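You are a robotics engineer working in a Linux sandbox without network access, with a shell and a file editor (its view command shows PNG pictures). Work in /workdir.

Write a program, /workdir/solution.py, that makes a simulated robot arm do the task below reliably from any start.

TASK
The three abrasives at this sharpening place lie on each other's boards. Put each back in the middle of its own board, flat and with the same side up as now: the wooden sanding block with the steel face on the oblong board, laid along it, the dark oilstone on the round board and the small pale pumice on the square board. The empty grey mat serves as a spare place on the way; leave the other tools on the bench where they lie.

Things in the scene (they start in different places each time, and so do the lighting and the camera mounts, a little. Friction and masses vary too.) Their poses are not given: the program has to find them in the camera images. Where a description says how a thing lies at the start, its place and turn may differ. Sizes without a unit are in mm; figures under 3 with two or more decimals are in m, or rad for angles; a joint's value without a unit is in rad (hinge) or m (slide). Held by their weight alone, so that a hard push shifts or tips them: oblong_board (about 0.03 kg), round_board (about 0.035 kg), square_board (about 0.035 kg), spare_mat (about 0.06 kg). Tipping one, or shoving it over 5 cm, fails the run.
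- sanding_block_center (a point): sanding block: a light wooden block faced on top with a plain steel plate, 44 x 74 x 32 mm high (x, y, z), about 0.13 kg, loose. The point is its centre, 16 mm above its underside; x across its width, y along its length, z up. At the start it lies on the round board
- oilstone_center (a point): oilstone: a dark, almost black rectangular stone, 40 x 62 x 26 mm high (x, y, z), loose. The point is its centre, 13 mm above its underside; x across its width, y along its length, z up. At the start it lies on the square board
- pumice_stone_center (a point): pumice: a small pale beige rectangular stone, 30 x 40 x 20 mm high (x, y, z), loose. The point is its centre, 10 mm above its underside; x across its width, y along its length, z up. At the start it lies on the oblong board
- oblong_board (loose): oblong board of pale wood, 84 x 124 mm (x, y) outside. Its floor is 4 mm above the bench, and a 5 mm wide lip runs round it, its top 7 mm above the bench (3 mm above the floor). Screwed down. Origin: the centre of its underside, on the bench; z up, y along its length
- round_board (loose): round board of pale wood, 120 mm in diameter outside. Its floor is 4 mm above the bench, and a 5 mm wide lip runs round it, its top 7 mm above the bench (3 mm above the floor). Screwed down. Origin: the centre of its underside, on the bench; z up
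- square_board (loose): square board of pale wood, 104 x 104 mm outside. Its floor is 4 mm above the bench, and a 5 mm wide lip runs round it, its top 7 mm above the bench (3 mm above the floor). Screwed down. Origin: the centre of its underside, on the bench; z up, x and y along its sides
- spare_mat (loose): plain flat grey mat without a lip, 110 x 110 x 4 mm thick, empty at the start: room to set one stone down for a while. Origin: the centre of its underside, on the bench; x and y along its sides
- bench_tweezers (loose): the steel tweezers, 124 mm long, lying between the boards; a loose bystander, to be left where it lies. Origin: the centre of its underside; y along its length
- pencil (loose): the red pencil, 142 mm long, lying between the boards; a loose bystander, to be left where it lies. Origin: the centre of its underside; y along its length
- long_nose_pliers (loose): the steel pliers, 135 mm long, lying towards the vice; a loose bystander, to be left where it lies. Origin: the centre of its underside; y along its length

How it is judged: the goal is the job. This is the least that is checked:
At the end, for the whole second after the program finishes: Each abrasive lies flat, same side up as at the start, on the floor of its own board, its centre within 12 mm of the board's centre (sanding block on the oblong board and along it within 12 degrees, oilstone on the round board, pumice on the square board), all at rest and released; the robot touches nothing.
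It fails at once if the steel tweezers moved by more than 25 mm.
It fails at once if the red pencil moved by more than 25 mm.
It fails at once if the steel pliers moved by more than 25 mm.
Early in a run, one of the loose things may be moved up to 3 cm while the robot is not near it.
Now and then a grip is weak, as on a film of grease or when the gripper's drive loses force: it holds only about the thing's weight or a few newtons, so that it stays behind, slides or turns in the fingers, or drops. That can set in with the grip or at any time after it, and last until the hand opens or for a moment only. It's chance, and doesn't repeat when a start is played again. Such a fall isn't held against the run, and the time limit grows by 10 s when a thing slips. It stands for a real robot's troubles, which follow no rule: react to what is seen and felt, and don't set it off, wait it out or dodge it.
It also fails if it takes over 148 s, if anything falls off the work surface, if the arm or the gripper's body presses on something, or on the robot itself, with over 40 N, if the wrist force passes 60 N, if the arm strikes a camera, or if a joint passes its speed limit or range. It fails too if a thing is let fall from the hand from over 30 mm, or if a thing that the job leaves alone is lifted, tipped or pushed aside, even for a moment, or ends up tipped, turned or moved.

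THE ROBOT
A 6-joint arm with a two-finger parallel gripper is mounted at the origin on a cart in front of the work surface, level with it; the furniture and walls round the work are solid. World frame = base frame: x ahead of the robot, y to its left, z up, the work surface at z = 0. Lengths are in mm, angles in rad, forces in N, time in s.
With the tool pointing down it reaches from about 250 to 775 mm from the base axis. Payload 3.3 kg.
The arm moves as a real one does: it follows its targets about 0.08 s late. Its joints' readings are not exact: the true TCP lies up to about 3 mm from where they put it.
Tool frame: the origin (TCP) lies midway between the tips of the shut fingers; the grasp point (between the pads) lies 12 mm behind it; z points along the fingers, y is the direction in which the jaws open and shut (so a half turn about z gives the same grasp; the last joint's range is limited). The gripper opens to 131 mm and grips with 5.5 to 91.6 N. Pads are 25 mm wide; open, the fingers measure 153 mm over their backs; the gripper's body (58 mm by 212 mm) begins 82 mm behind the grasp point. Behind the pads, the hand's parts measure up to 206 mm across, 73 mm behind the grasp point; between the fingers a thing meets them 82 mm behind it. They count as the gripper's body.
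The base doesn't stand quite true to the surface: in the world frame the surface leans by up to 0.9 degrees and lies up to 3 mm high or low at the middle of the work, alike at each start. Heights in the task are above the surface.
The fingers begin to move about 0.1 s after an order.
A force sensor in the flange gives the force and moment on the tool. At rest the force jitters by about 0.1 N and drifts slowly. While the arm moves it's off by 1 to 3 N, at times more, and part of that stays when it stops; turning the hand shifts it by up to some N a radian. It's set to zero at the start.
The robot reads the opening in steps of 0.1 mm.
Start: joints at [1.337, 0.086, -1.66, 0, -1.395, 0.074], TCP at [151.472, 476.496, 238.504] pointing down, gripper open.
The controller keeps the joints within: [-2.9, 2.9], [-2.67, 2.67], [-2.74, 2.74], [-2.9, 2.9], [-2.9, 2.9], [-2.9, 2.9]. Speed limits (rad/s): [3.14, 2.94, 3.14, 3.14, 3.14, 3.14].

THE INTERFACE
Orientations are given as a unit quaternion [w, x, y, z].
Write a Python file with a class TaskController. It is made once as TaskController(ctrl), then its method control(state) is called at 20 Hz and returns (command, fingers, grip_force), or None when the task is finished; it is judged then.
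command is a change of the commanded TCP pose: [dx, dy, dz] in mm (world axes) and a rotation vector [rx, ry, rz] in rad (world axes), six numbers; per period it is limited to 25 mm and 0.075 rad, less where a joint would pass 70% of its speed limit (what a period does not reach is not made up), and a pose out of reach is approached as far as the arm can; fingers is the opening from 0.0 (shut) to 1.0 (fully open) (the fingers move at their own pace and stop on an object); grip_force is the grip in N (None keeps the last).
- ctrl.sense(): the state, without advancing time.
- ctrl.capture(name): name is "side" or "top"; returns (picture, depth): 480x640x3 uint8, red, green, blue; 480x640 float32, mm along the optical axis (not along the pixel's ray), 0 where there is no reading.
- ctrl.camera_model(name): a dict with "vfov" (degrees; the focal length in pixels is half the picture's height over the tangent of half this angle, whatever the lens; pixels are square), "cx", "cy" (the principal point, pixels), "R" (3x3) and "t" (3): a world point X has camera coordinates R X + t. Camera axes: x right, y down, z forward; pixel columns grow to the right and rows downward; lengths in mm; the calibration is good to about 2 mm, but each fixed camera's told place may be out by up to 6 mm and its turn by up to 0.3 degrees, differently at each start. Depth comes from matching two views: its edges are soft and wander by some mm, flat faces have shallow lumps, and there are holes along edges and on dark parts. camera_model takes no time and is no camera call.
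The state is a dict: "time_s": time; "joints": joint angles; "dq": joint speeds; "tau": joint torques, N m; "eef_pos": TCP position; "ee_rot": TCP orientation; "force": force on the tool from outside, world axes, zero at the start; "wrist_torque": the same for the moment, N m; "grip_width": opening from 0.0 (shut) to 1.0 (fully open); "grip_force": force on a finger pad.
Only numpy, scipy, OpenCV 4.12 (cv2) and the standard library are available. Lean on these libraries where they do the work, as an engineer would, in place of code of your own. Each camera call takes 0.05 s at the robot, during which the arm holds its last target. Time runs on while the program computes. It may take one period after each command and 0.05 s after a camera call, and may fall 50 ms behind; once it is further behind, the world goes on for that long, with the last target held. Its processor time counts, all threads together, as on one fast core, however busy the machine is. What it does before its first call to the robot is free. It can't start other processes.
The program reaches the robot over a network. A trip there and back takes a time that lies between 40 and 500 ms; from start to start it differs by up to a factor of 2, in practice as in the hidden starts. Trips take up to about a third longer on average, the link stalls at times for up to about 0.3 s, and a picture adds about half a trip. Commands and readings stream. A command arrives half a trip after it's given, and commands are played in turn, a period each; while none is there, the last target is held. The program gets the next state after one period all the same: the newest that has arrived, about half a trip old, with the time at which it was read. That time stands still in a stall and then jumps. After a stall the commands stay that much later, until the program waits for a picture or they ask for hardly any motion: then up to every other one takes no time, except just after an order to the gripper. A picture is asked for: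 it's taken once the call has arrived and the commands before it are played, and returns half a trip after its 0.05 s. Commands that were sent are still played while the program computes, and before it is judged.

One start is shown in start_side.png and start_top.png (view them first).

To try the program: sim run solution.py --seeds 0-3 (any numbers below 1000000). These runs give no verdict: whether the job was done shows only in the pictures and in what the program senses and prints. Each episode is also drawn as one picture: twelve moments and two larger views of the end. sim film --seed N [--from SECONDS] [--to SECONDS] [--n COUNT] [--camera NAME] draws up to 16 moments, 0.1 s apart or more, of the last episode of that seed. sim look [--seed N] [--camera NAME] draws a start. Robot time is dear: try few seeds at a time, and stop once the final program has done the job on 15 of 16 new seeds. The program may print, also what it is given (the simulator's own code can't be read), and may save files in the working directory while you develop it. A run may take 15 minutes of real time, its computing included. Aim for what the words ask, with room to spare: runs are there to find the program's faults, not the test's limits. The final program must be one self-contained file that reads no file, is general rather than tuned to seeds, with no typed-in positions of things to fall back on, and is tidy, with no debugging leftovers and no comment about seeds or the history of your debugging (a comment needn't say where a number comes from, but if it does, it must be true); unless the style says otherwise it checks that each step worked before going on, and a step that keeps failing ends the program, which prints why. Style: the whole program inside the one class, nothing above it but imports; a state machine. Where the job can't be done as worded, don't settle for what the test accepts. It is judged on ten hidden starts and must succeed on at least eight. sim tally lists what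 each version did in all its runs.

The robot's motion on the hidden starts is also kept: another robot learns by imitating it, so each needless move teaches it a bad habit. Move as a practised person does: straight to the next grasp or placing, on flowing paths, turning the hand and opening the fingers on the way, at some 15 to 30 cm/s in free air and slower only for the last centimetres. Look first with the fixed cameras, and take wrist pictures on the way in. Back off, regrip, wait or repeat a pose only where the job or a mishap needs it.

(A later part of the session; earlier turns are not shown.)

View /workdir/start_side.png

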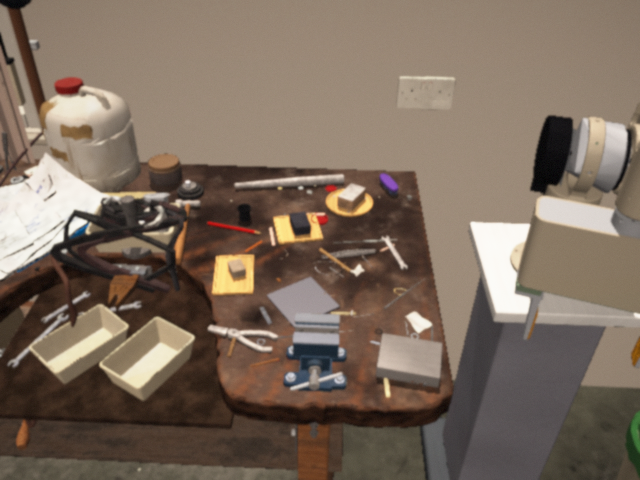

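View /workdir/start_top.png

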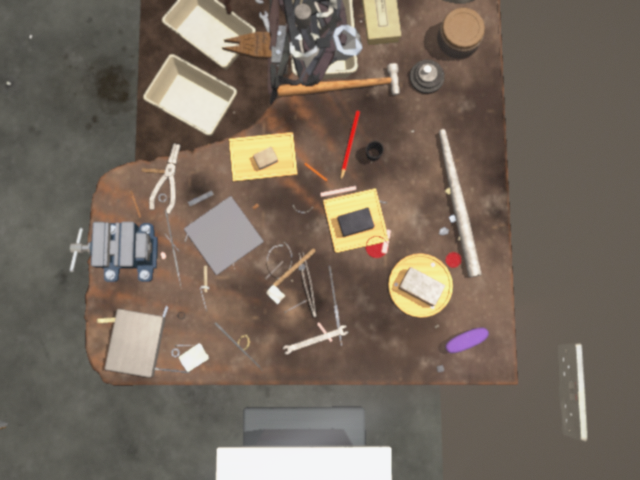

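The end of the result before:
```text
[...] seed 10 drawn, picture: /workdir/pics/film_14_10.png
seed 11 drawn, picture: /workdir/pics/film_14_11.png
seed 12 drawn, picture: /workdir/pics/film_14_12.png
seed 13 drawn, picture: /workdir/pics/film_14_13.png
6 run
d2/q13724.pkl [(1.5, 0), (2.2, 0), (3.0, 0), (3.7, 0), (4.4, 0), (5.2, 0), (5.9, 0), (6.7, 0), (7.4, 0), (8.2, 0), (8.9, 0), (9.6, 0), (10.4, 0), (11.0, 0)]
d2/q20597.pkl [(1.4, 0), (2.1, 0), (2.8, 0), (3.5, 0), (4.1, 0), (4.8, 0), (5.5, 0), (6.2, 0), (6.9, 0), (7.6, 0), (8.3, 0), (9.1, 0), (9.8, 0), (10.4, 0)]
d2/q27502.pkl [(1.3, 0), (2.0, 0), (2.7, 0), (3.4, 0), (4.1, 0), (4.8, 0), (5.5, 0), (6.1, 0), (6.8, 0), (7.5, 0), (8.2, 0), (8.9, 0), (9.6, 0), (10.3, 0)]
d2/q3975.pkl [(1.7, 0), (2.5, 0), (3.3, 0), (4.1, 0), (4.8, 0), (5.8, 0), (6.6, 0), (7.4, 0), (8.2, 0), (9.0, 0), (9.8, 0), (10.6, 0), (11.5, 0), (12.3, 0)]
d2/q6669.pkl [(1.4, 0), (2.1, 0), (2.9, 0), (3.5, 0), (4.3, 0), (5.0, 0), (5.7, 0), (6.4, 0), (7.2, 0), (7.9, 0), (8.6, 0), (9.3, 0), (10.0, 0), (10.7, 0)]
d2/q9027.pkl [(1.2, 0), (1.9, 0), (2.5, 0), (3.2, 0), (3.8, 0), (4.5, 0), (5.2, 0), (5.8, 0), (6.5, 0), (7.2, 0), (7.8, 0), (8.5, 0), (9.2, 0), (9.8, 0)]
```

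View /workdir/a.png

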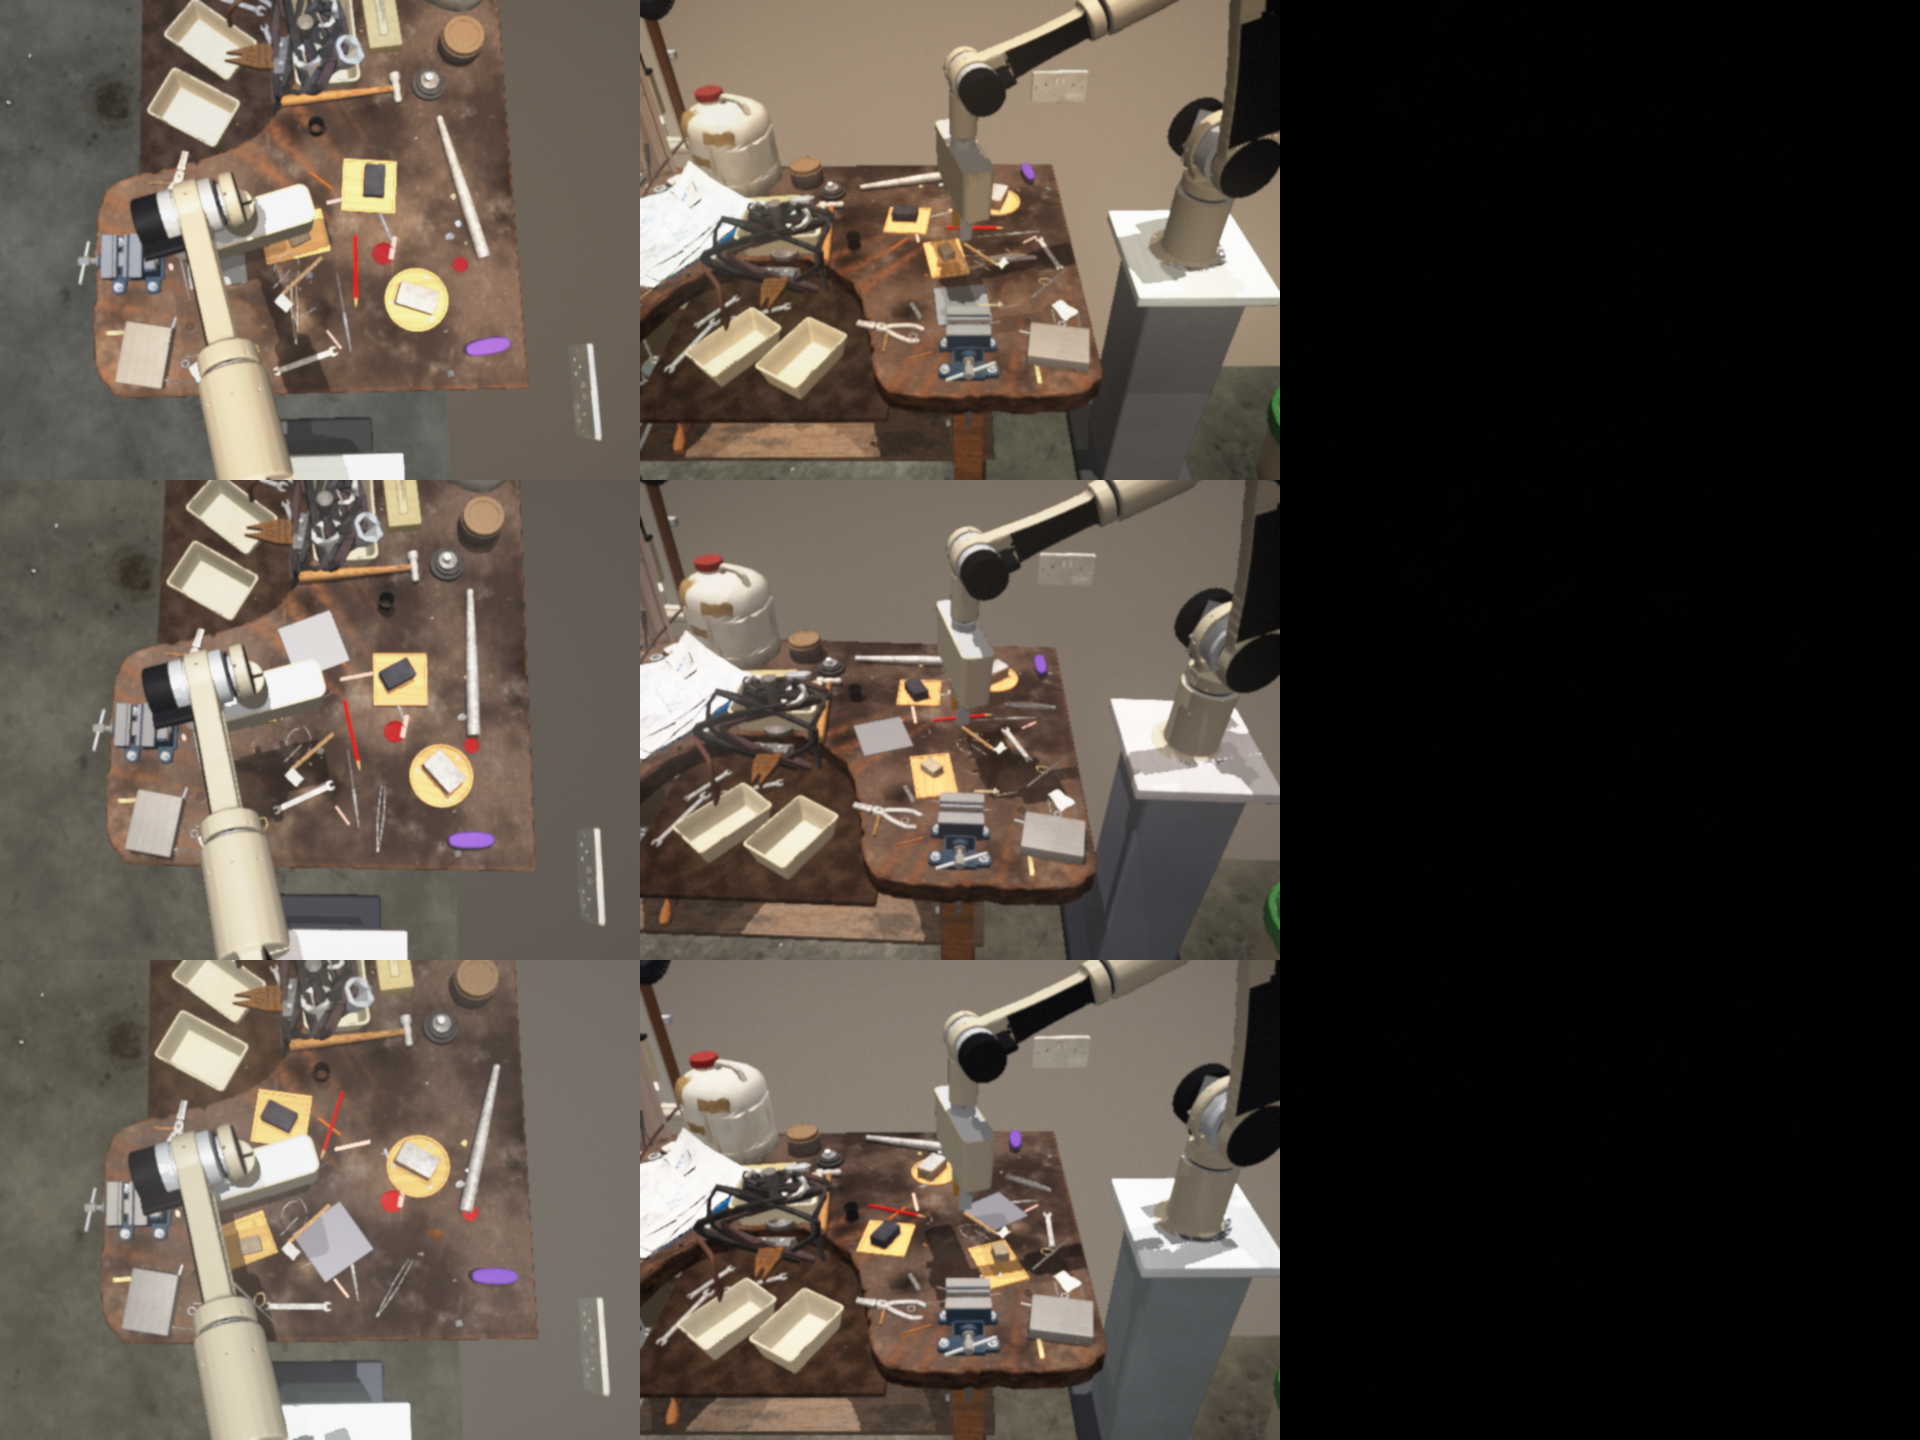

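```bash
cd /workdir; cat > solution.py <<'E'
from collections import deque
from itertools import product
from types import SimpleNamespace

import cv2
import numpy as np
from scipy import ndimage, optimize, spatial


class TaskController:
    """Puts three abrasives back on their own boards, using the mat as a spare place.

    A state machine: each state looks or checks, queues a stretch of motion and names the
    next state. Poses of things are (x, y, direction of the long side) as the cameras see
    them; heights are above the bench. Lengths in mm, angles in rad.
    """

    # Length, width and height.
    STONES = {"oilstone": (62, 40, 26), "sanding block": (74, 44, 32), "pumice": (40, 30, 20)}
    PLATES = {"oblong board": (124, 84, 4), "round board": (120, 120, 4),
              "square board": (104, 104, 4), "mat": (110, 110, 4)}
    STARTS_ON = {"sanding block": "round board", "oilstone": "square board", "pumice": "oblong board"}
    BELONGS_ON = {"sanding block": "oblong board", "oilstone": "round board", "pumice": "square board"}
    FLOOR = 4.0
    GOOD_OFFSET, GOOD_ANGLE = 8.0, np.radians(8)

    # The part of the world that is within reach, and how far round a thing it is looked for.
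    WORK_CENTRE, WORK_HALF = (510.0, 0.0), (270.0, 380.0)
    TRACK_RANGE = 42.0

    PERIOD = 0.05
    SPEED, END_SPEED, ACCEL, TURN_RATE, TURN_ACCEL = 280.0, 45.0, 800.0, 1.25, 4.0
    WRIST_RANGE = 2.6
    FULL_OPENING, GRIP_FORCE = 131.0, 15.0
    GRIP_DEPTH = 13.0       # how far the fingertips reach down a stone's sides
    LIFT = 26.0             # enough for a stone that stays behind to leave the fingers
    LOOK_HEIGHT = 75.0      # fingertips this far over a stone leave it in the side camera's view
    BUMP_FORCE = 14.0
    MAX_TRIES = 6

    def __init__(self, ctrl):
        self.ctrl = ctrl
        cv2.setNumThreads(1)
        self.cameras = {name: self.make_camera(name) for name in ("top", "side")}
        self.pose = {}
        self.obstacles = np.zeros((0, 3))
        self.bench = np.zeros(3)
        self.bias, self.bias_cov = np.zeros(2), 4.0 ** 2 * np.eye(2)
        self.unchecked = {}
        self.tries = dict.fromkeys(self.STONES, 0)
        self.job = None
        self.hand = None
        self.opening = self.FULL_OPENING
        self.steps = deque()
        self.guard = None
        self.waited = 0
        self.now = None
        self.state = self.survey

    def control(self, state):
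        self.now = state
        if self.steps and self.guard:
            mishap = self.guard()
            if mishap:
                self.brake()
                self.state = mishap
        while not self.steps:
            if self.state is None:
                return None
            self.guard = None
            self.state = self.state()
        goal, self.opening = self.steps.popleft()
        change, self.hand = goal - self.hand, goal
        return np.r_[change[:3], 0.0, 0.0, change[3]], self.opening / self.FULL_OPENING, self.GRIP_FORCE

    # ---------------------------------------------------------------- perception

    def make_camera(self, name):
        model = self.ctrl.camera_model(name)
        R, t = np.asarray(model["R"], float), np.asarray(model["t"], float)
        focal = 240 / np.tan(np.radians(model["vfov"]) / 2)
        centre = np.array([model["cx"], model["cy"]])
        v, u = np.mgrid[:480, :640]
        rays = np.dstack([(u - centre[0]) / focal, (v - centre[1]) / focal, np.ones(u.shape)]) @ R
        return SimpleNamespace(R=R, t=t, focal=focal, centre=centre, origin=-R.T @ t,
                               rays=rays.astype(np.float32), plane=None, shift=np.zeros(2))

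    def plane_z(self, plane, xy):
        return plane[0] + (xy[..., 0] - self.WORK_CENTRE[0]) * plane[1] + (xy[..., 1] - self.WORK_CENTRE[1]) * plane[2]

    def take_view(self, name):
        """A picture, with each pixel's place and its height above the bench."""
        camera = self.cameras[name]
        picture, depth = self.ctrl.capture(name)
        self.now = self.ctrl.sense()
        filled = np.where(depth > 0, depth, cv2.medianBlur(depth, 5))
        points = camera.rays * cv2.medianBlur(filled, 3)[..., None] + camera.origin.astype(np.float32)
        if camera.plane is None:
            camera.plane = self.fit_bench(points[::3, ::3], picture[::3, ::3])
        height = (points[..., 2] - self.plane_z(camera.plane, points)).astype(np.float32)
        return SimpleNamespace(camera=camera, picture=picture, xy=points[..., :2], height=height)

    def fit_bench(self, points, picture):
        """The plane through the bare, dark wood: height in the middle and two slopes."""
        near = (np.abs(points[..., :2] - self.WORK_CENTRE) < self.WORK_HALF).all(-1) & (np.abs(points[..., 2]) < 25)
        brightness = picture.sum(-1)
        wood = points[near & (brightness < np.percentile(brightness[near], 70))]
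        terms = np.c_[np.ones(len(wood)), wood[:, :2] - self.WORK_CENTRE]
        keep = np.ones(len(wood), bool)
        for _ in range(4):
            plane = np.linalg.lstsq(terms[keep], wood[keep, 2], rcond=None)[0]
            keep = np.abs(terms @ plane - wood[:, 2]) < 7
        return plane

    def project(self, camera, xy, height):
        xy = xy - camera.shift
        z = self.plane_z(camera.plane, xy) + height
        local = np.concatenate([xy, z[..., None]], -1) @ camera.R.T + camera.t
        return (local[..., :2] / local[..., 2:] * camera.focal + camera.centre).astype(np.float32)

    @staticmethod
    def sample(image, pixels):
        return cv2.remap(image, pixels, None, cv2.INTER_LINEAR, borderMode=cv2.BORDER_REPLICATE)

    @staticmethod
    def grid(centre, half, step):
        axes = [c + step * np.arange(-(h // step), h // step + 1) for c, h in zip(centre, half)]
        return np.stack(np.meshgrid(*axes, indexing="ij"), -1)

    @staticmethod
    def turned(xy, angle):
        c, s = np.cos(angle), np.sin(angle)
        return np.stack([c * xy[..., 0] - s * xy[..., 1], s * xy[..., 0] + c * xy[..., 1]], -1)

    @staticmethod
    def wrapped(angle):
        """The least turn between two directions of a thing that is alike at both ends."""
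        return (angle + np.pi / 2) % np.pi - np.pi / 2

    def size(self, name):
        return self.STONES.get(name) or self.PLATES[name]

    def top_height(self, name):
        return self.FLOOR + (self.STONES[name][2] if name in self.STONES else 0)

    def outside(self, name, pose, xy):
        """How far points lie outside a thing's outline; negative within it."""
        local = self.turned(xy - pose[:2], -pose[2])
        half = np.array(self.size(name)[:2]) / 2
        if name == "round board":
            return np.hypot(local[..., 0], local[..., 1]) - half[0]
        return np.maximum(np.abs(local[..., 0]) - half[0], np.abs(local[..., 1]) - half[1])

    def likeness(self, view, name, xy):
        """From -1 to 1, how much each place looks like the thing's top; 0 where it is hidden."""
        top = self.top_height(name)
        pixels = self.project(view.camera, xy, top)
        height = self.sample(view.height, pixels)
        red, green, blue = cv2.split(self.sample(view.picture, pixels).astype(np.float32))
        if name in self.STONES:
            like = (height - (top + self.FLOOR) / 2) / (0.35 * (top - self.FLOOR))
        elif name == "mat":
            like = np.minimum((blue / (red + 1) - 0.84) / 0.06, (blue - 55) / 15)
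            like[np.abs(height - top) > 14] = -1
        else:
            like = (green - blue - 38) / 14
            like[height < -14] = -1
        hidden = height > top + (16 if name in self.STONES else 26)
        return np.where(hidden, 0, np.clip(like, -1, 1)).astype(np.float32)

    def match(self, view, name, centre, half, allowed=None):
        """The best place and turn for the thing's outline within a window, and its score."""
        step, band = (2.0, 8.0) if name in self.STONES else (3.0, 10.0)
        length, width, _ = self.size(name)
        reach = np.hypot(length, width) / 2 + band
        xy = self.grid(centre, np.add(half, reach), step)
        like = self.likeness(view, name, xy)
        if allowed:
            like[~allowed(xy)] = -1
        patch = self.grid((0, 0), (reach, reach), step)
        span = 1 if name == "round board" else 90 if length == width else 180
        best = (-np.inf, None)
        for angle in np.radians(np.arange(0, span, 10)):
            distance = self.outside(name, np.array([0, 0, angle]), patch)
            inner = (distance < 0) & ((distance > -band) | (not name.endswith("board")))
            outer = (distance >= 0) & (distance < band)
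            kernel = (inner / inner.sum() - outer / outer.sum()) / 2
            _, score, _, (j, i) = cv2.minMaxLoc(cv2.matchTemplate(like, kernel.astype(np.float32), cv2.TM_CCORR))
            if score > best[0]:
                best = (score, np.r_[xy[i + len(patch) // 2, j + len(patch) // 2], angle])
        return best

    def edges(self, camera, name, pose):
        """Points (x, y, height) along the edges that face the camera, and the edges' directions."""
        length, width, _ = self.size(name)
        top = self.top_height(name)
        if name == "round board":
            angle = np.linspace(0, 2 * np.pi, 60, endpoint=False)
            c, s = np.cos(angle), np.sin(angle)
            return np.c_[c * length / 2, s * length / 2, np.full(60, top)], np.c_[-s, c, 0 * c]
        corners = np.array([[1, 1], [-1, 1], [-1, -1], [1, -1]]) * [length / 2, width / 2]
        eye = self.turned(camera.origin[:2] - pose[:2], -pose[2])
        lines = []
        for a, b in zip(corners, np.roll(corners, -1, 0)):
            lines.append((np.r_[a, top], np.r_[b, top]))
            if name in self.STONES and (eye - (a + b) / 2) @ (a + b) > 0:
                lines.append((np.r_[a, self.FLOOR], np.r_[b, self.FLOOR]))
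        spacing = 4 if name in self.STONES else 7
        points = [np.linspace(a, b, int(np.linalg.norm(b - a) / spacing))[1:-1] for a, b in lines]
        along = [np.tile((b - a) / np.linalg.norm(b - a), (len(p), 1)) for (a, b), p in zip(lines, points)]
        return np.vstack(points), np.vstack(along)

    def refine(self, view, name, pose):
        """Fits the thing's edges to the picture's. Gives the pose and the share of edge in view."""
        def pixels(poses, points):
            xy = self.turned(points[None, :, :2], poses[:, 2:]) + poses[:, None, :2]
            return self.project(view.camera, xy, points[:, 2])

        points, along = self.edges(view.camera, name, pose)
        start = pixels(pose[None], points)[0]
        tangent = pixels(pose[None], points + along)[0] - start
        normal = self.turned(tangent / np.linalg.norm(tangent, axis=1, keepdims=True), np.pi / 2).astype(np.float32)
        nearest = self.sample(cv2.dilate(view.height, np.ones((3, 3))), start[None])[0]
        shown = nearest < self.top_height(name) + 16
        if shown.mean() < 0.3:
            return pose, 0.0
        points, normal = points[shown], normal[shown]
        corner = np.maximum(start.min(0).astype(int) - 14, 0)
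        end = start.max(0).astype(int) + 15
        red, green, blue = cv2.split(np.log(view.picture[corner[1]:end[1], corner[0]:end[0]] + np.float32(25)))
        # Hue counts for more than brightness, which also changes at the edges of shadows.
        colour = cv2.merge([0.4 * green, red - blue, 2 * (green - blue)])

        def strength(poses):
            at = pixels(poses, points) - corner.astype(np.float32)
            jump = self.sample(colour, at + 0.8 * normal) - self.sample(colour, at - 0.8 * normal)
            return np.sqrt(np.linalg.norm(jump, axis=-1)).mean(-1)

        arm = np.hypot(*self.size(name)[:2]) / 2
        scale = np.array([1, 1, 0 if name == "round board" else 1 / arm])
        for span, count in ((6.0, 9), (1.2, 7)):
            moves = np.linspace(-span, span, count)
            poses = pose + np.array(list(product(moves, repeat=3))) * scale
            pose = poses[np.argmax(strength(poses))]
        return pose, shown.mean()

    def find(self, view, name, centre, half, allowed=None):
        """The thing's pose, or None if it isn't plainly seen in the window."""
        score, pose = self.match(view, name, centre, half, allowed)
        if score < 0.45:
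            return None
        pose, shown = self.refine(view, name, pose)
        return pose if shown > (0.85 if name in self.STONES else 0.6) else None
E
cat > t1.py <<'E'
import pickle,glob,numpy as np,cv2,time
from solution import TaskController as T
np.set_printoptions(precision=1,suppress=True,linewidth=200)
class C:
    def __init__(s,m,f): s.m=m;s.f=f
    def camera_model(s,n): return s.m[n]
    def capture(s,n): return s.f[n]
    def sense(s): return None
if not hasattr(T,'survey'): T.survey=None
S=[]
for f in sorted(glob.glob('data/p*')):
    d=pickle.load(open(f,'rb'));S.append(({n:d[n+'_m'] for n in('top','side')},[{n:d[n][k] for n in('top','side')} for k in (0,1)]))
for f in sorted(glob.glob('d2/*')):
    m,fr=pickle.load(open(f,'rb'));S.append((m,[{'top':fr[0][2],'side':fr[1][2]},{'top':fr[-2][2],'side':fr[-1][2]}]))
tiles=[]
for m,F in S:
    c=C(m,F[0]);t=T(c);t0=time.process_time();v=t.take_view('top');P={};row=[]
    sc={}
    for n in T.PLATES:
        sc[n],p=t.match(v,n,T.WORK_CENTRE,T.WORK_HALF);P[n]=t.refine(v,n,p)[0]
    for n in T.STONES:
        sc[n],p=t.match(v,n,P[T.STARTS_ON[n]][:2],(42,42));P[n]=t.refine(v,n,p)[0]
    print('time',round(time.process_time()-t0,2),t.cameras['top'].plane*[1,100,100])
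    vs=[t.take_view('side')];c.f=F[1];vs+=[t.take_view('top'),t.take_view('side')]
    for n in P:
        o=''
        for w in [v]+vs:
            s,p0=t.match(w,n,P[n][:2],(42,42));p,sh=t.refine(w,n,p0);e=p-P[n];e[2]=np.degrees(t.wrapped(e[2]*2)/2)
            o+=' | %.2f %.2f %5.1f %5.1f %5.1f'%(s,sh,*e)
            if n in T.STONES and (w is v or w is vs[0]):
                pts,_=t.edges(w.camera,n,p);px=t.project(w.camera,t.turned(pts[:,:2],p[2])+p[:2],pts[:,2]);c0=px.mean(0).astype(int)-27
                im=cv2.resize(w.picture[c0[1]:c0[1]+54,c0[0]:c0[0]+54,::-1],None,fx=5,fy=5,interpolation=cv2.INTER_CUBIC)
                for q in px: cv2.circle(im,tuple(int(x) for x in np.round((q-c0+.5)*5-.5)),1,(0,0,255),-1)
                row.append(im)
        print('%14s %4d %4d'%(n,*P[n][:2]),o)
    tiles.append(np.hstack(row))
cv2.imwrite('a.png',np.vstack(tiles[:5]))
E
python3 t1.py
```

View /workdir/a.png

```text
time 0.26 [ 8.1 -1.3  0.5]
  oblong board  416 -224  | 0.80 1.00   0.0   0.0   0.0 | 0.62 1.00  -0.4  -6.0   0.8 | 0.80 1.00  -0.4  -1.2  -0.9 | 0.62 1.00   0.0  -5.6  -0.3
   round board  659   36  | 0.83 1.00   0.0   0.0   0.0 | 0.64 0.85   2.6  10.5   0.0 | 0.83 1.00   0.0   0.4   0.0 | 0.64 0.87   2.6  10.1   0.0
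  square board  678 -157  | 0.88 1.00   0.0   0.0   0.0 | 0.65 0.88   6.0  13.5   2.3 | 0.88 1.00   0.0   0.4  -0.3 | 0.65 0.90   6.4  12.7   1.7
           mat  488   40  | 0.75 1.00   0.0   0.0   0.0 | 0.64 1.00   4.5   7.5   1.1 | 0.75 1.00   0.0   0.0   0.0 | 0.64 1.00   4.5   7.5   1.1
      oilstone  682 -153  | 0.69 1.00   0.2  -0.2   0.2 | 0.61 1.00  10.9   0.8 -10.4 | 0.67 1.00   0.2  -0.2   0.2 | 0.67 1.00  10.0   2.8  -9.8
 sanding block  657   32  | 0.76 1.00   0.0   0.0   0.0 | 0.61 1.00   4.6   6.8   1.4 | 0.76 1.00   0.0   0.0   0.0 | 0.61 1.00   4.4   6.8   1.4
        pumice  435 -205  | 0.74 1.00   0.0   0.2   0.0 | 0.59 1.00   4.4   2.8  -2.5 | 0.75 1.00   0.0   0.1   0.2 | 0.62 1.00   4.4   1.5  -1.2
time 0.21 [ 0.4 -1.3  0.4]
  oblong board  391 -169  | 0.86 1.00   0.0   0.0   0.0 | 0.80 1.00  -5.6   2.7   1.4 | 0.86 1.00   0.0   0.0  -0.3 | 0.80 1.00   0.0  13.2  -0.6
   round board  478   40  | 0.85 1.00   0.0   0.0   0.0 | 0.64 0.85  -5.6   9.4   0.0 | 0.85 1.00   0.0   0.0   0.0 | 0.64 0.83  -6.4   9.4   0.0
  square board  546 -168  | 0.87 1.00   0.0   0.0   0.0 | 0.63 0.88  -4.5  12.0  -0.3 | 0.87 1.00   0.0   0.0   0.3 | 0.65 0.88  -4.5  11.2   1.8
           mat  667  101  | 0.84 1.00   0.0   0.0   0.5 | 0.84 1.00  -7.5   9.8   0.8 | 0.83 1.00   0.0   0.4   0.3 | 0.83 1.00  -7.5  10.1   0.5
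      oilstone  555 -163  | 0.72 1.00   0.0   0.0   0.0 | 0.51 1.00  -2.8   8.8  11.2 | 0.76 1.00   0.1   0.3   0.0 | 0.53 1.00  -2.8   9.6  -6.5
 sanding block  475   39  | 0.82 1.00   0.1   0.1   0.0 | 0.58 1.00  -5.9   8.0   0.9 | 0.82 1.00   0.0   0.0   0.0 | 0.54 1.00  -6.1   7.9   2.0
        pumice  386 -175  | 0.76 1.00   0.0   0.1   0.0 | 0.48 1.00  -5.5   5.6   4.0 | 0.76 1.00   0.0   0.0   0.0 | 0.51 1.00  -5.2   5.4   4.4
time 0.18 [-1.5 -1.3  0.7]
  oblong board  662  119  | 0.72 1.00   0.0   0.0   0.0 | 0.62 1.00   4.9 -15.8   1.1 | 0.73 1.00   0.0   0.0   0.0 | 0.62 1.00   1.9  -5.6  -0.9
   round board  631 -125  | 0.85 1.00   0.0   0.0   0.0 | 0.57 0.80   2.2  -6.7   0.0 | 0.85 1.00   0.0   0.0   0.0 | 0.56 0.80   2.2  -6.8   0.0
  square board  450  130  | 0.83 1.00   0.0   0.0   0.0 | 0.60 0.94   2.6  -7.1  -0.9 | 0.83 1.00   0.0   0.0   0.0 | 0.60 0.94   2.6  -7.5  -0.2
           mat  458 -136  | 0.84 1.00   0.0   0.0   0.0 | 0.80 1.00   1.9  -9.4  -0.9 | 0.84 1.00  -0.4  -0.4  -0.6 | 0.80 1.00   2.3 -10.2   0.0
      oilstone  446  135  | 0.80 1.00   0.1   0.1   0.0 | 0.65 1.00   0.6 -13.2   5.3 | 0.80 1.00   0.0   0.1   0.0 | 0.67 1.00   0.2 -14.0   4.0
 sanding block  626 -122  | 0.81 1.00   0.1   0.0  -0.1 | 0.51 1.00   1.0 -10.8  -2.1 | 0.81 1.00   0.1   0.0  -0.1 | 0.52 1.00   0.8 -10.6  -2.1
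        pumice  659  126  | 0.75 1.00   0.0   0.1   0.0 | 0.58 1.00   2.9 -12.6   0.5 | 0.74 1.00  -0.1  -0.1   0.3 | 0.55 1.00   0.9  -8.8  -7.2
time 0.18 [ 7.6 -1.7 -0.1]
  oblong board  517  -48  | 0.78 1.00   0.0   0.0   0.0 | 0.64 1.00   3.0  -2.6   0.0 | 0.78 1.00   0.0   0.0   0.3 | 0.64 1.00   3.0  -2.6   0.0
   round board  596  143  | 0.91 1.00   0.0   0.0   0.0 | 0.67 0.78   1.1   5.6   0.0 | 0.91 1.00   0.0   0.0   0.0 | 0.66 0.78   1.1   5.6   0.0
  square board  674 -130  | 0.82 1.00   0.0   0.0   0.0 | 0.62 0.88  -0.8   7.5   0.5 | 0.82 1.00  -0.4   0.8   0.0 | 0.63 0.88  -1.1   8.7   1.5
           mat  422  144  | 0.84 1.00   0.0   0.0   0.0 | 0.83 0.98   0.0   6.0  -0.4 | 0.84 1.00   0.0   0.0   0.0 | 0.83 0.96   0.4   5.6  -0.6
      oilstone  670 -132  | 0.78 1.00   0.0   0.0   0.0 | 0.63 1.00   7.0  -1.1  -6.6 | 0.78 1.00   0.3   0.1   0.0 | 0.60 1.00   7.3  -0.9  -6.4
 sanding block  599  140  | 0.78 1.00  -0.1   0.0  -0.5 | 0.55 1.00   1.2   4.0  -1.1 | 0.78 1.00  -0.1  -0.1   0.0 | 0.58 1.00   1.2   4.4  -1.6
        pumice  515  -60  | 0.71 1.00   0.0   0.0   0.0 | 0.57 1.00   0.0  -0.9  -6.9 | 0.72 1.00  -0.1  -0.1   0.9 | 0.58 1.00   2.0   1.1  -0.9
time 0.23 [ 2.7 -1.2 -0. ]
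  oblong board  659  123  | 0.75 1.00   0.0   0.0   0.0 | 0.73 1.00  -0.7  -2.6  -1.1 | 0.75 1.00   0.0   0.4   0.0 | 0.73 1.00  -1.1  -3.0  -0.6
   round board  495  -65  | 0.89 1.00   0.0   0.0   0.0 | 0.66 0.83  -1.5   7.5   0.0 | 0.89 1.00   0.0  -0.4   0.0 | 0.67 0.85  -1.9   6.7   0.0
  square board  696  -45  | 0.82 1.00   0.0   0.0   0.0 | 0.70 0.94  -6.0   7.2  -2.3 | 0.82 1.00   0.0   0.0   0.0 | 0.70 1.00  -6.0   7.2  -2.0
           mat  502   94  | 0.81 1.00   0.0   0.0   0.0 | 0.76 1.00  -0.4   4.5  -1.1 | 0.81 1.00   0.0   0.0   0.0 | 0.76 1.00  -0.4   4.5  -1.1
      oilstone  694  -35  | 0.74 1.00  -0.1   0.0   0.6 | 0.58 1.00   2.5   5.2  -3.0 | 0.75 1.00   0.2   0.1   0.6 | 0.58 1.00   1.6   3.0  -5.1
 sanding block  500  -65  | 0.76 1.00  -0.1   0.0   0.5 | 0.59 0.80  -1.4   0.7   0.9 | 0.77 1.00   0.0   0.0   0.0 | 0.63 1.00  -1.5   0.8   0.4
        pumice  653  128  | 0.72 1.00   0.4   0.0   1.5 | 0.56 1.00   3.1   0.8  18.2 | 0.72 1.00  -0.4   0.1   2.4 | 0.58 1.00   1.3   1.2   4.1
time 0.16 [ 1.2 -1.6  0.3]
  oblong board  472  131  | 0.84 1.00   0.0   0.0   0.0 | 0.70 0.86   5.6  -6.8   0.6 | 0.84 1.00   0.0   0.0   0.3 | 0.70 0.86   5.6  -6.8   0.6
   round board  658  117  | 0.85 1.00   0.0   0.0   0.0 | 0.72 0.87   6.4   0.4   0.0 | 0.85 1.00   0.0   0.0   0.0 | 0.72 0.87   6.8  -0.8   0.0
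  square board  634 -124  | 0.94 1.00   0.0   0.0   0.0 | 0.73 0.85   9.0   2.3   1.2 | 0.94 1.00   0.0   0.0   0.0 | 0.74 0.88   9.8   2.2   0.3
           mat  453 -144  | 0.79 1.00   0.0   0.0  -0.3 | 0.79 1.00   8.6   0.4   0.9 | 0.79 1.00   0.0   0.0  -0.3 | 0.79 1.00   9.0  -0.3   0.6
      oilstone  634 -129  | 0.68 1.00   0.1   0.1   0.0 | 0.55 1.00  10.8  -1.2   2.4 | 0.68 1.00   0.1  -0.3  -0.7 | 0.66 1.00  10.5  -2.1   4.1
 sanding block  654  120  | 0.74 1.00  -0.1  -0.1   0.0 | 0.62 1.00   6.9  -1.2  -1.0 | 0.72 1.00  -0.1   0.0   0.0 | 0.66 1.00   6.9  -0.8  -1.0
        pumice  474  137  | 0.76 1.00   0.0   0.1   0.0 | 0.65 1.00   6.8  -1.2   2.6 | 0.74 1.00   0.0  -0.1   0.9 | 0.58 1.00   6.3  -3.2   2.8
time 0.23 [-3.1 -1.6  0.3]
  oblong board  564  -76  | 0.85 1.00   0.0   0.0   0.0 | 0.67 1.00  -0.4  -6.4   0.3 | 0.85 1.00   0.0   0.0   0.0 | 0.67 1.00  -0.4  -6.0   0.5
   round board  481 -220  | 0.85 1.00   0.0   0.0   0.0 | 0.55 0.73   1.1   3.0   0.0 | 0.85 1.00   0.0   0.0   0.0 | 0.57 0.73   1.5   3.0   0.0
  square board  426   76  | 0.85 1.00   0.0   0.0   0.0 | 0.63 0.85   3.4   2.6   1.1 | 0.85 1.00   0.0   0.0   0.0 | 0.63 0.85   3.0   2.2   1.7
           mat  560  151  | 0.85 1.00   0.0   0.0   0.0 | 0.78 0.83   1.5  -1.1   0.9 | 0.85 1.00   0.0   0.0   0.0 | 0.77 0.83   1.5  -1.1   0.9
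      oilstone  431   69  | 0.78 1.00   0.0   0.3   0.0 | 0.53 1.00   3.4  -3.5  -5.3 | 0.78 1.00  -0.1   0.0   0.0 | 0.56 1.00  -1.2 -16.8   7.5
 sanding block  483 -224  | 0.77 1.00   0.0   0.0   0.0 | 0.49 1.00 -19.2   7.2   3.0 | 0.75 1.00   0.0   0.0   0.0 | 0.51 1.00   1.0   1.3  -1.5
        pumice  557  -84  | 0.76 1.00   0.0   0.1   0.0 | 0.63 1.00   2.3  -3.2  -1.5 | 0.72 1.00  -0.2   0.0   1.5 | 0.58 1.00   0.9  -3.8   0.9
time 0.23 [ 4.7 -0.8  0.4]
  oblong board  424 -199  | 0.85 1.00   0.0   0.0   0.0 | 0.66 1.00  -1.1   1.1   0.0 | 0.85 1.00   0.0   0.0   0.0 | 0.66 1.00  -1.1   1.1   0.6
   round board  633  151  | 0.89 1.00   0.0   0.0   0.0 | 0.68 0.85  -1.1   8.2   0.0 | 0.89 1.00   0.0   0.0   0.0 | 0.71 0.85  -1.1   8.2   0.0
  square board  487   88  | 0.83 1.00   0.0   0.0   0.0 | 0.62 0.83   0.4  10.5   0.9 | 0.83 1.00   0.0   0.0   0.0 | 0.62 0.83   0.0   9.8   0.5
           mat  544 -109  | 0.87 1.00   0.0   0.0   0.0 | 0.83 1.00  -0.8  10.1   0.0 | 0.87 1.00   0.0   0.0   0.0 | 0.83 1.00  -0.4  10.1   0.0
      oilstone  483   82  | 0.79 1.00   0.0   0.0   0.0 | 0.61 1.00   0.4   8.2  -0.8 | 0.79 1.00  -0.1   0.0   0.0 | 0.59 1.00   0.3   2.4   1.1
 sanding block  627  153  | 0.73 1.00  -0.1  -0.1   0.5 | 0.65 0.96  -0.1   7.9   1.9 | 0.72 1.00  -0.1   0.1   0.5 | 0.62 1.00  -0.1   8.2   1.5
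        pumice  435 -188  | 0.77 1.00   0.1   0.0   0.0 | 0.50 1.00   3.9   8.6   4.7 | 0.72 1.00   0.3  -0.3   1.5 | 0.52 1.00   1.0   4.8   5.3
time 0.19 [ 7.7 -1.4  0.4]
  oblong board  555   27  | 0.84 1.00   0.0   0.0   0.0 | 0.64 1.00  -1.5 -12.0  -0.3 | 0.50 0.56  -1.1  -0.8  -0.9 | 0.64 0.96  -1.5   1.2   0.6
   round board  428 -199  | 0.86 1.00   0.0   0.0   0.0 | 0.58 0.83  -1.5   0.4   0.0 | 0.86 1.00   0.0   0.4   0.0 | 0.34 0.45  -4.9  -6.4   0.0
  square board  652 -119  | 0.77 1.00   0.0   0.0   0.0 | 0.54 0.83   2.3  -1.5   0.9 | 0.77 1.00   0.0   0.0   0.0 | 0.52 0.83   2.3  -1.1   1.2
           mat  519  177  | 0.85 1.00   0.0   0.0   0.4 | 0.61 0.67   0.0  -6.0   0.4 | 0.23 0.35 -19.8  -2.7  29.2 | 0.55 0.65  -0.4  -5.6   0.4
      oilstone  656 -128  | 0.72 1.00   0.0   0.0   0.0 | 0.57 1.00   1.5 -11.6   6.0 | 0.67 1.00  -0.1   0.1   0.2 | 0.56 1.00   1.9  -9.9   8.9
 sanding block  430 -197  | 0.79 1.00   0.0   0.0  -0.1 | 0.60 1.00  -0.9  -5.1  -0.1 | 0.78 1.00   0.0  -0.3  -0.5 | 0.43 0.63  -1.2  -5.7  -2.0
        pumice  552   18  | 0.74 1.00   0.0   0.0   0.0 | 0.51 1.00   2.0 -22.8   7.6 | 0.26 0.56   1.0   0.5  -0.5 | 0.52 1.00   3.6  -4.8  -4.7
time 0.27 [ 4.8 -1.2  0.1]
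  oblong board  577  145  | 0.88 1.00   0.0   0.0   0.0 | 0.72 0.88  -2.6  -1.9   0.3 | 0.14 0.00   3.0 -42.0   9.2 | 0.72 0.88  -2.2  -1.9   0.9
   round board  442 -223  | 0.90 1.00   0.0   0.0   0.0 | 0.64 0.73  -2.3   4.9   0.0 | 0.90 1.00   0.0   0.0   0.0 | 0.35 0.42  -4.5   3.0   0.0
  square board  631 -148  | 0.92 1.00   0.0   0.0   0.0 | 0.67 0.90  -3.4   7.5   1.5 | 0.92 1.00   0.0   0.0   0.3 | 0.67 0.90  -3.4   7.2   1.2
           mat  697   20  | 0.90 1.00   0.0   0.0   0.0 | 0.91 1.00  -3.0   6.0   0.5 | 0.73 0.77   1.1   0.0   0.0 | 0.91 1.00  -2.6   6.4   0.0
      oilstone  634 -140  | 0.71 1.00  -0.3   0.3   0.6 | 0.64 1.00   4.1   0.0  -7.5 | 0.74 1.00  -0.3   0.3   0.0 | 0.62 1.00   2.5   4.4  -7.6
 sanding block  448 -225  | 0.75 1.00  -0.1   0.3   0.5 | 0.47 1.00  -1.3   1.1  -1.3 | 0.78 1.00   0.0   0.0   0.0 | 0.43 0.63  -8.8   0.8  12.7
        pumice  580  133  | 0.74 1.00   0.2   0.1   2.8 | 0.55 1.00  -1.7   7.2   1.1 | 0.18 0.44 -25.6 -35.3 -30.6 | 0.61 1.00  -2.4   1.5   2.8
time 0.2 [ 7.7 -1.3  0.3]
  oblong board  450  150  | 0.87 1.00   0.0   0.0   0.0 | 0.64 0.90  -5.6  -6.0   2.9 | 0.49 0.58   0.4  -1.1   0.6 | 0.60 0.90  -5.6  -5.6   3.2
   round board  589 -189  | 0.89 1.00   0.0   0.0   0.0 | 0.60 0.85  -7.9   1.5   0.0 | 0.89 1.00   0.0   0.0   0.0 | 0.41 0.52  -6.0   1.5   0.0
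  square board  687   68  | 0.85 1.00   0.0   0.0   0.0 | 0.65 0.85  -3.7   2.3  -0.1 | 0.63 0.71   1.9   0.0  -0.3 | 0.63 0.85  -4.1   1.5  -0.3
           mat  448  -24  | 0.78 1.00   0.0   0.0   0.0 | 0.75 1.00  -7.9  -1.5   0.3 | 0.76 1.00   0.0   0.0  -0.3 | 0.71 0.88  -9.0  -0.7   0.3
      oilstone  686   71  | 0.69 1.00   0.0   0.0   0.5 | 0.57 1.00  -6.8 -13.5  17.0 | 0.64 1.00   0.2   0.1   0.5 | 0.54 1.00 -22.4  -4.8  -0.7
 sanding block  596 -184  | 0.72 1.00  -0.1   0.0   0.0 | 0.58 1.00  -4.8   2.8   4.4 | 0.76 1.00  -0.1   0.0   0.0 | 0.49 0.91   0.6  13.5  10.0
        pumice  444  128  | 0.73 1.00   0.1   0.0   0.0 | 0.67 1.00  -7.5  -3.7   0.0 | 0.74 1.00   0.1   0.1   0.0 | 0.65 1.00  -7.1  -3.9   0.0
time 0.23 [ 1.9 -1.7  0.8]
  oblong board  433  148  | 0.79 1.00   0.0   0.0   0.0 | 0.64 0.90  -1.1  -0.7   0.2 | 0.44 0.54   0.8  -1.5  -0.9 | 0.61 0.90  -1.1  -2.2  -0.1
   round board  654 -129  | 0.88 1.00   0.0   0.0   0.0 | 0.62 0.85   1.5   7.5   0.0 | 0.88 1.00   0.0   0.0   0.0 | 0.62 0.83   0.4   7.5   0.0
  square board  471 -145  | 0.87 1.00   0.0   0.0   0.0 | 0.63 0.85   1.5   9.0  -0.2 | 0.87 1.00   0.0   0.0   0.0 | 0.38 0.44  -0.7   9.4   0.1
           mat  629  108  | 0.94 1.00   0.0   0.0   0.0 | 0.82 1.00   0.4   7.1  -0.3 | 0.30 0.33   0.7  -0.8   0.1 | 0.77 1.00   0.7   6.7  -0.3
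      oilstone  465 -142  | 0.76 1.00   0.0   0.0   0.0 | 0.50 0.89   0.8   0.6  -4.8 | 0.74 1.00  -0.1   0.0   0.6 | 0.20 0.59   4.5  34.8   2.9
 sanding block  651 -133  | 0.76 1.00  -0.1   0.0   0.0 | 0.66 1.00   1.8   4.5  -1.5 | 0.77 1.00  -0.1  -0.3   0.0 | 0.61 1.00   1.6   3.2  -0.9
        pumice  433  146  | 0.73 1.00   0.0   0.0   0.0 | 0.66 1.00   1.1   2.7  -1.1 | 0.55 0.77   6.0  -3.7   1.5 | 0.61 1.00   0.6   2.6  -1.3
time 0.24 [-1.1 -1.7  0.3]
  oblong board  672 -126  | 0.85 1.00   0.0   0.0   0.2 | 0.71 1.00  18.8   9.8   0.2 | 0.85 1.00   0.4   0.4  -0.1 | 0.70 1.00  19.5  10.9   1.1
   round board  425 -227  | 0.85 1.00   0.0   0.0   0.0 | 0.60 0.83  19.9   7.9   0.0 | 0.85 1.00   0.4   0.0   0.0 | 0.33 0.43  15.4   2.3   0.0
  square board  678   67  | 0.78 1.00   0.0   0.0   0.0 | 0.61 0.83  19.5   7.9  -0.3 | 0.55 0.62   4.1   0.8  -0.6 | 0.60 0.81  19.5   8.6   0.6
           mat  512   30  | 0.75 1.00   0.0   0.0   0.0 | 0.72 1.00  17.2   4.5   0.6 | 0.58 0.71  -1.9  -0.4  -0.3 | 0.70 1.00  16.9   4.1   0.3
      oilstone  670   54  | 0.74 1.00   0.0   0.0   0.0 | 0.57 0.89  17.4  -2.4   4.7 | 0.66 0.70   0.0  -0.4   1.9 | 0.61 0.97  17.5   0.8   3.4
 sanding block  426 -232  | 0.83 1.00   0.0   0.1   0.0 | 0.58 0.93  18.4  -0.2   1.6 | 0.81 1.00   0.0   0.1   0.0 | 0.50 0.55  13.0   1.4  14.5
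        pumice  683 -118  | 0.60 1.00   0.0   0.0   0.0 | 0.64 1.00  17.2   1.0   0.7 | 0.70 1.00  -0.2   0.0   0.3 | 0.56 1.00  17.3   0.7   4.1
time 0.22 [ 2.2 -1.4  0.6]
  oblong board  571  124  | 0.84 1.00   0.0   0.0   0.0 | 0.75 0.98   0.4  -7.1   1.1 | 0.15 0.00  12.0 -21.0   3.4 | 0.70 0.96   0.7  -7.1   0.8
   round board  403  166  | 0.90 1.00   0.0   0.0   0.0 | 0.65 0.80   1.5  -1.9   0.0 | 0.37 0.38   0.4  -1.1   0.0 | 0.61 0.80   0.4  -2.6   0.0
  square board  632 -179  | 0.90 1.00   0.0   0.0   0.0 | 0.69 0.88   4.9   0.8   1.4 | 0.91 1.00   0.0   0.0   0.0 | 0.70 0.85   4.5   1.2   0.9
           mat  482 -178  | 0.82 1.00   0.0   0.0   0.0 | 0.75 1.00   3.8  -3.8   0.8 | 0.82 1.00   0.0   0.0   0.3 | 0.22 0.00  -3.0  21.0  43.0
      oilstone  630 -179  | 0.79 1.00  -0.3   0.3   0.0 | 0.62 1.00   2.6  -7.4  11.0 | 0.78 1.00  -0.3  -0.1  -0.1 | 0.55 1.00   2.5  -7.5  11.0
 sanding block  401  161  | 0.82 1.00  -0.1   0.0   0.0 | 0.55 1.00   1.1  -4.6   1.5 | 0.32 0.64  20.8  -1.4   2.0 | 0.55 1.00   1.1  -4.7   1.5
        pumice  567  119  | 0.72 1.00  -0.1  -0.3   0.0 | 0.62 1.00   1.6  -4.5   1.9 | 0.18 0.47 -20.8 -14.8 -38.4 | 0.50 1.00   1.1  -4.6   1.0
```

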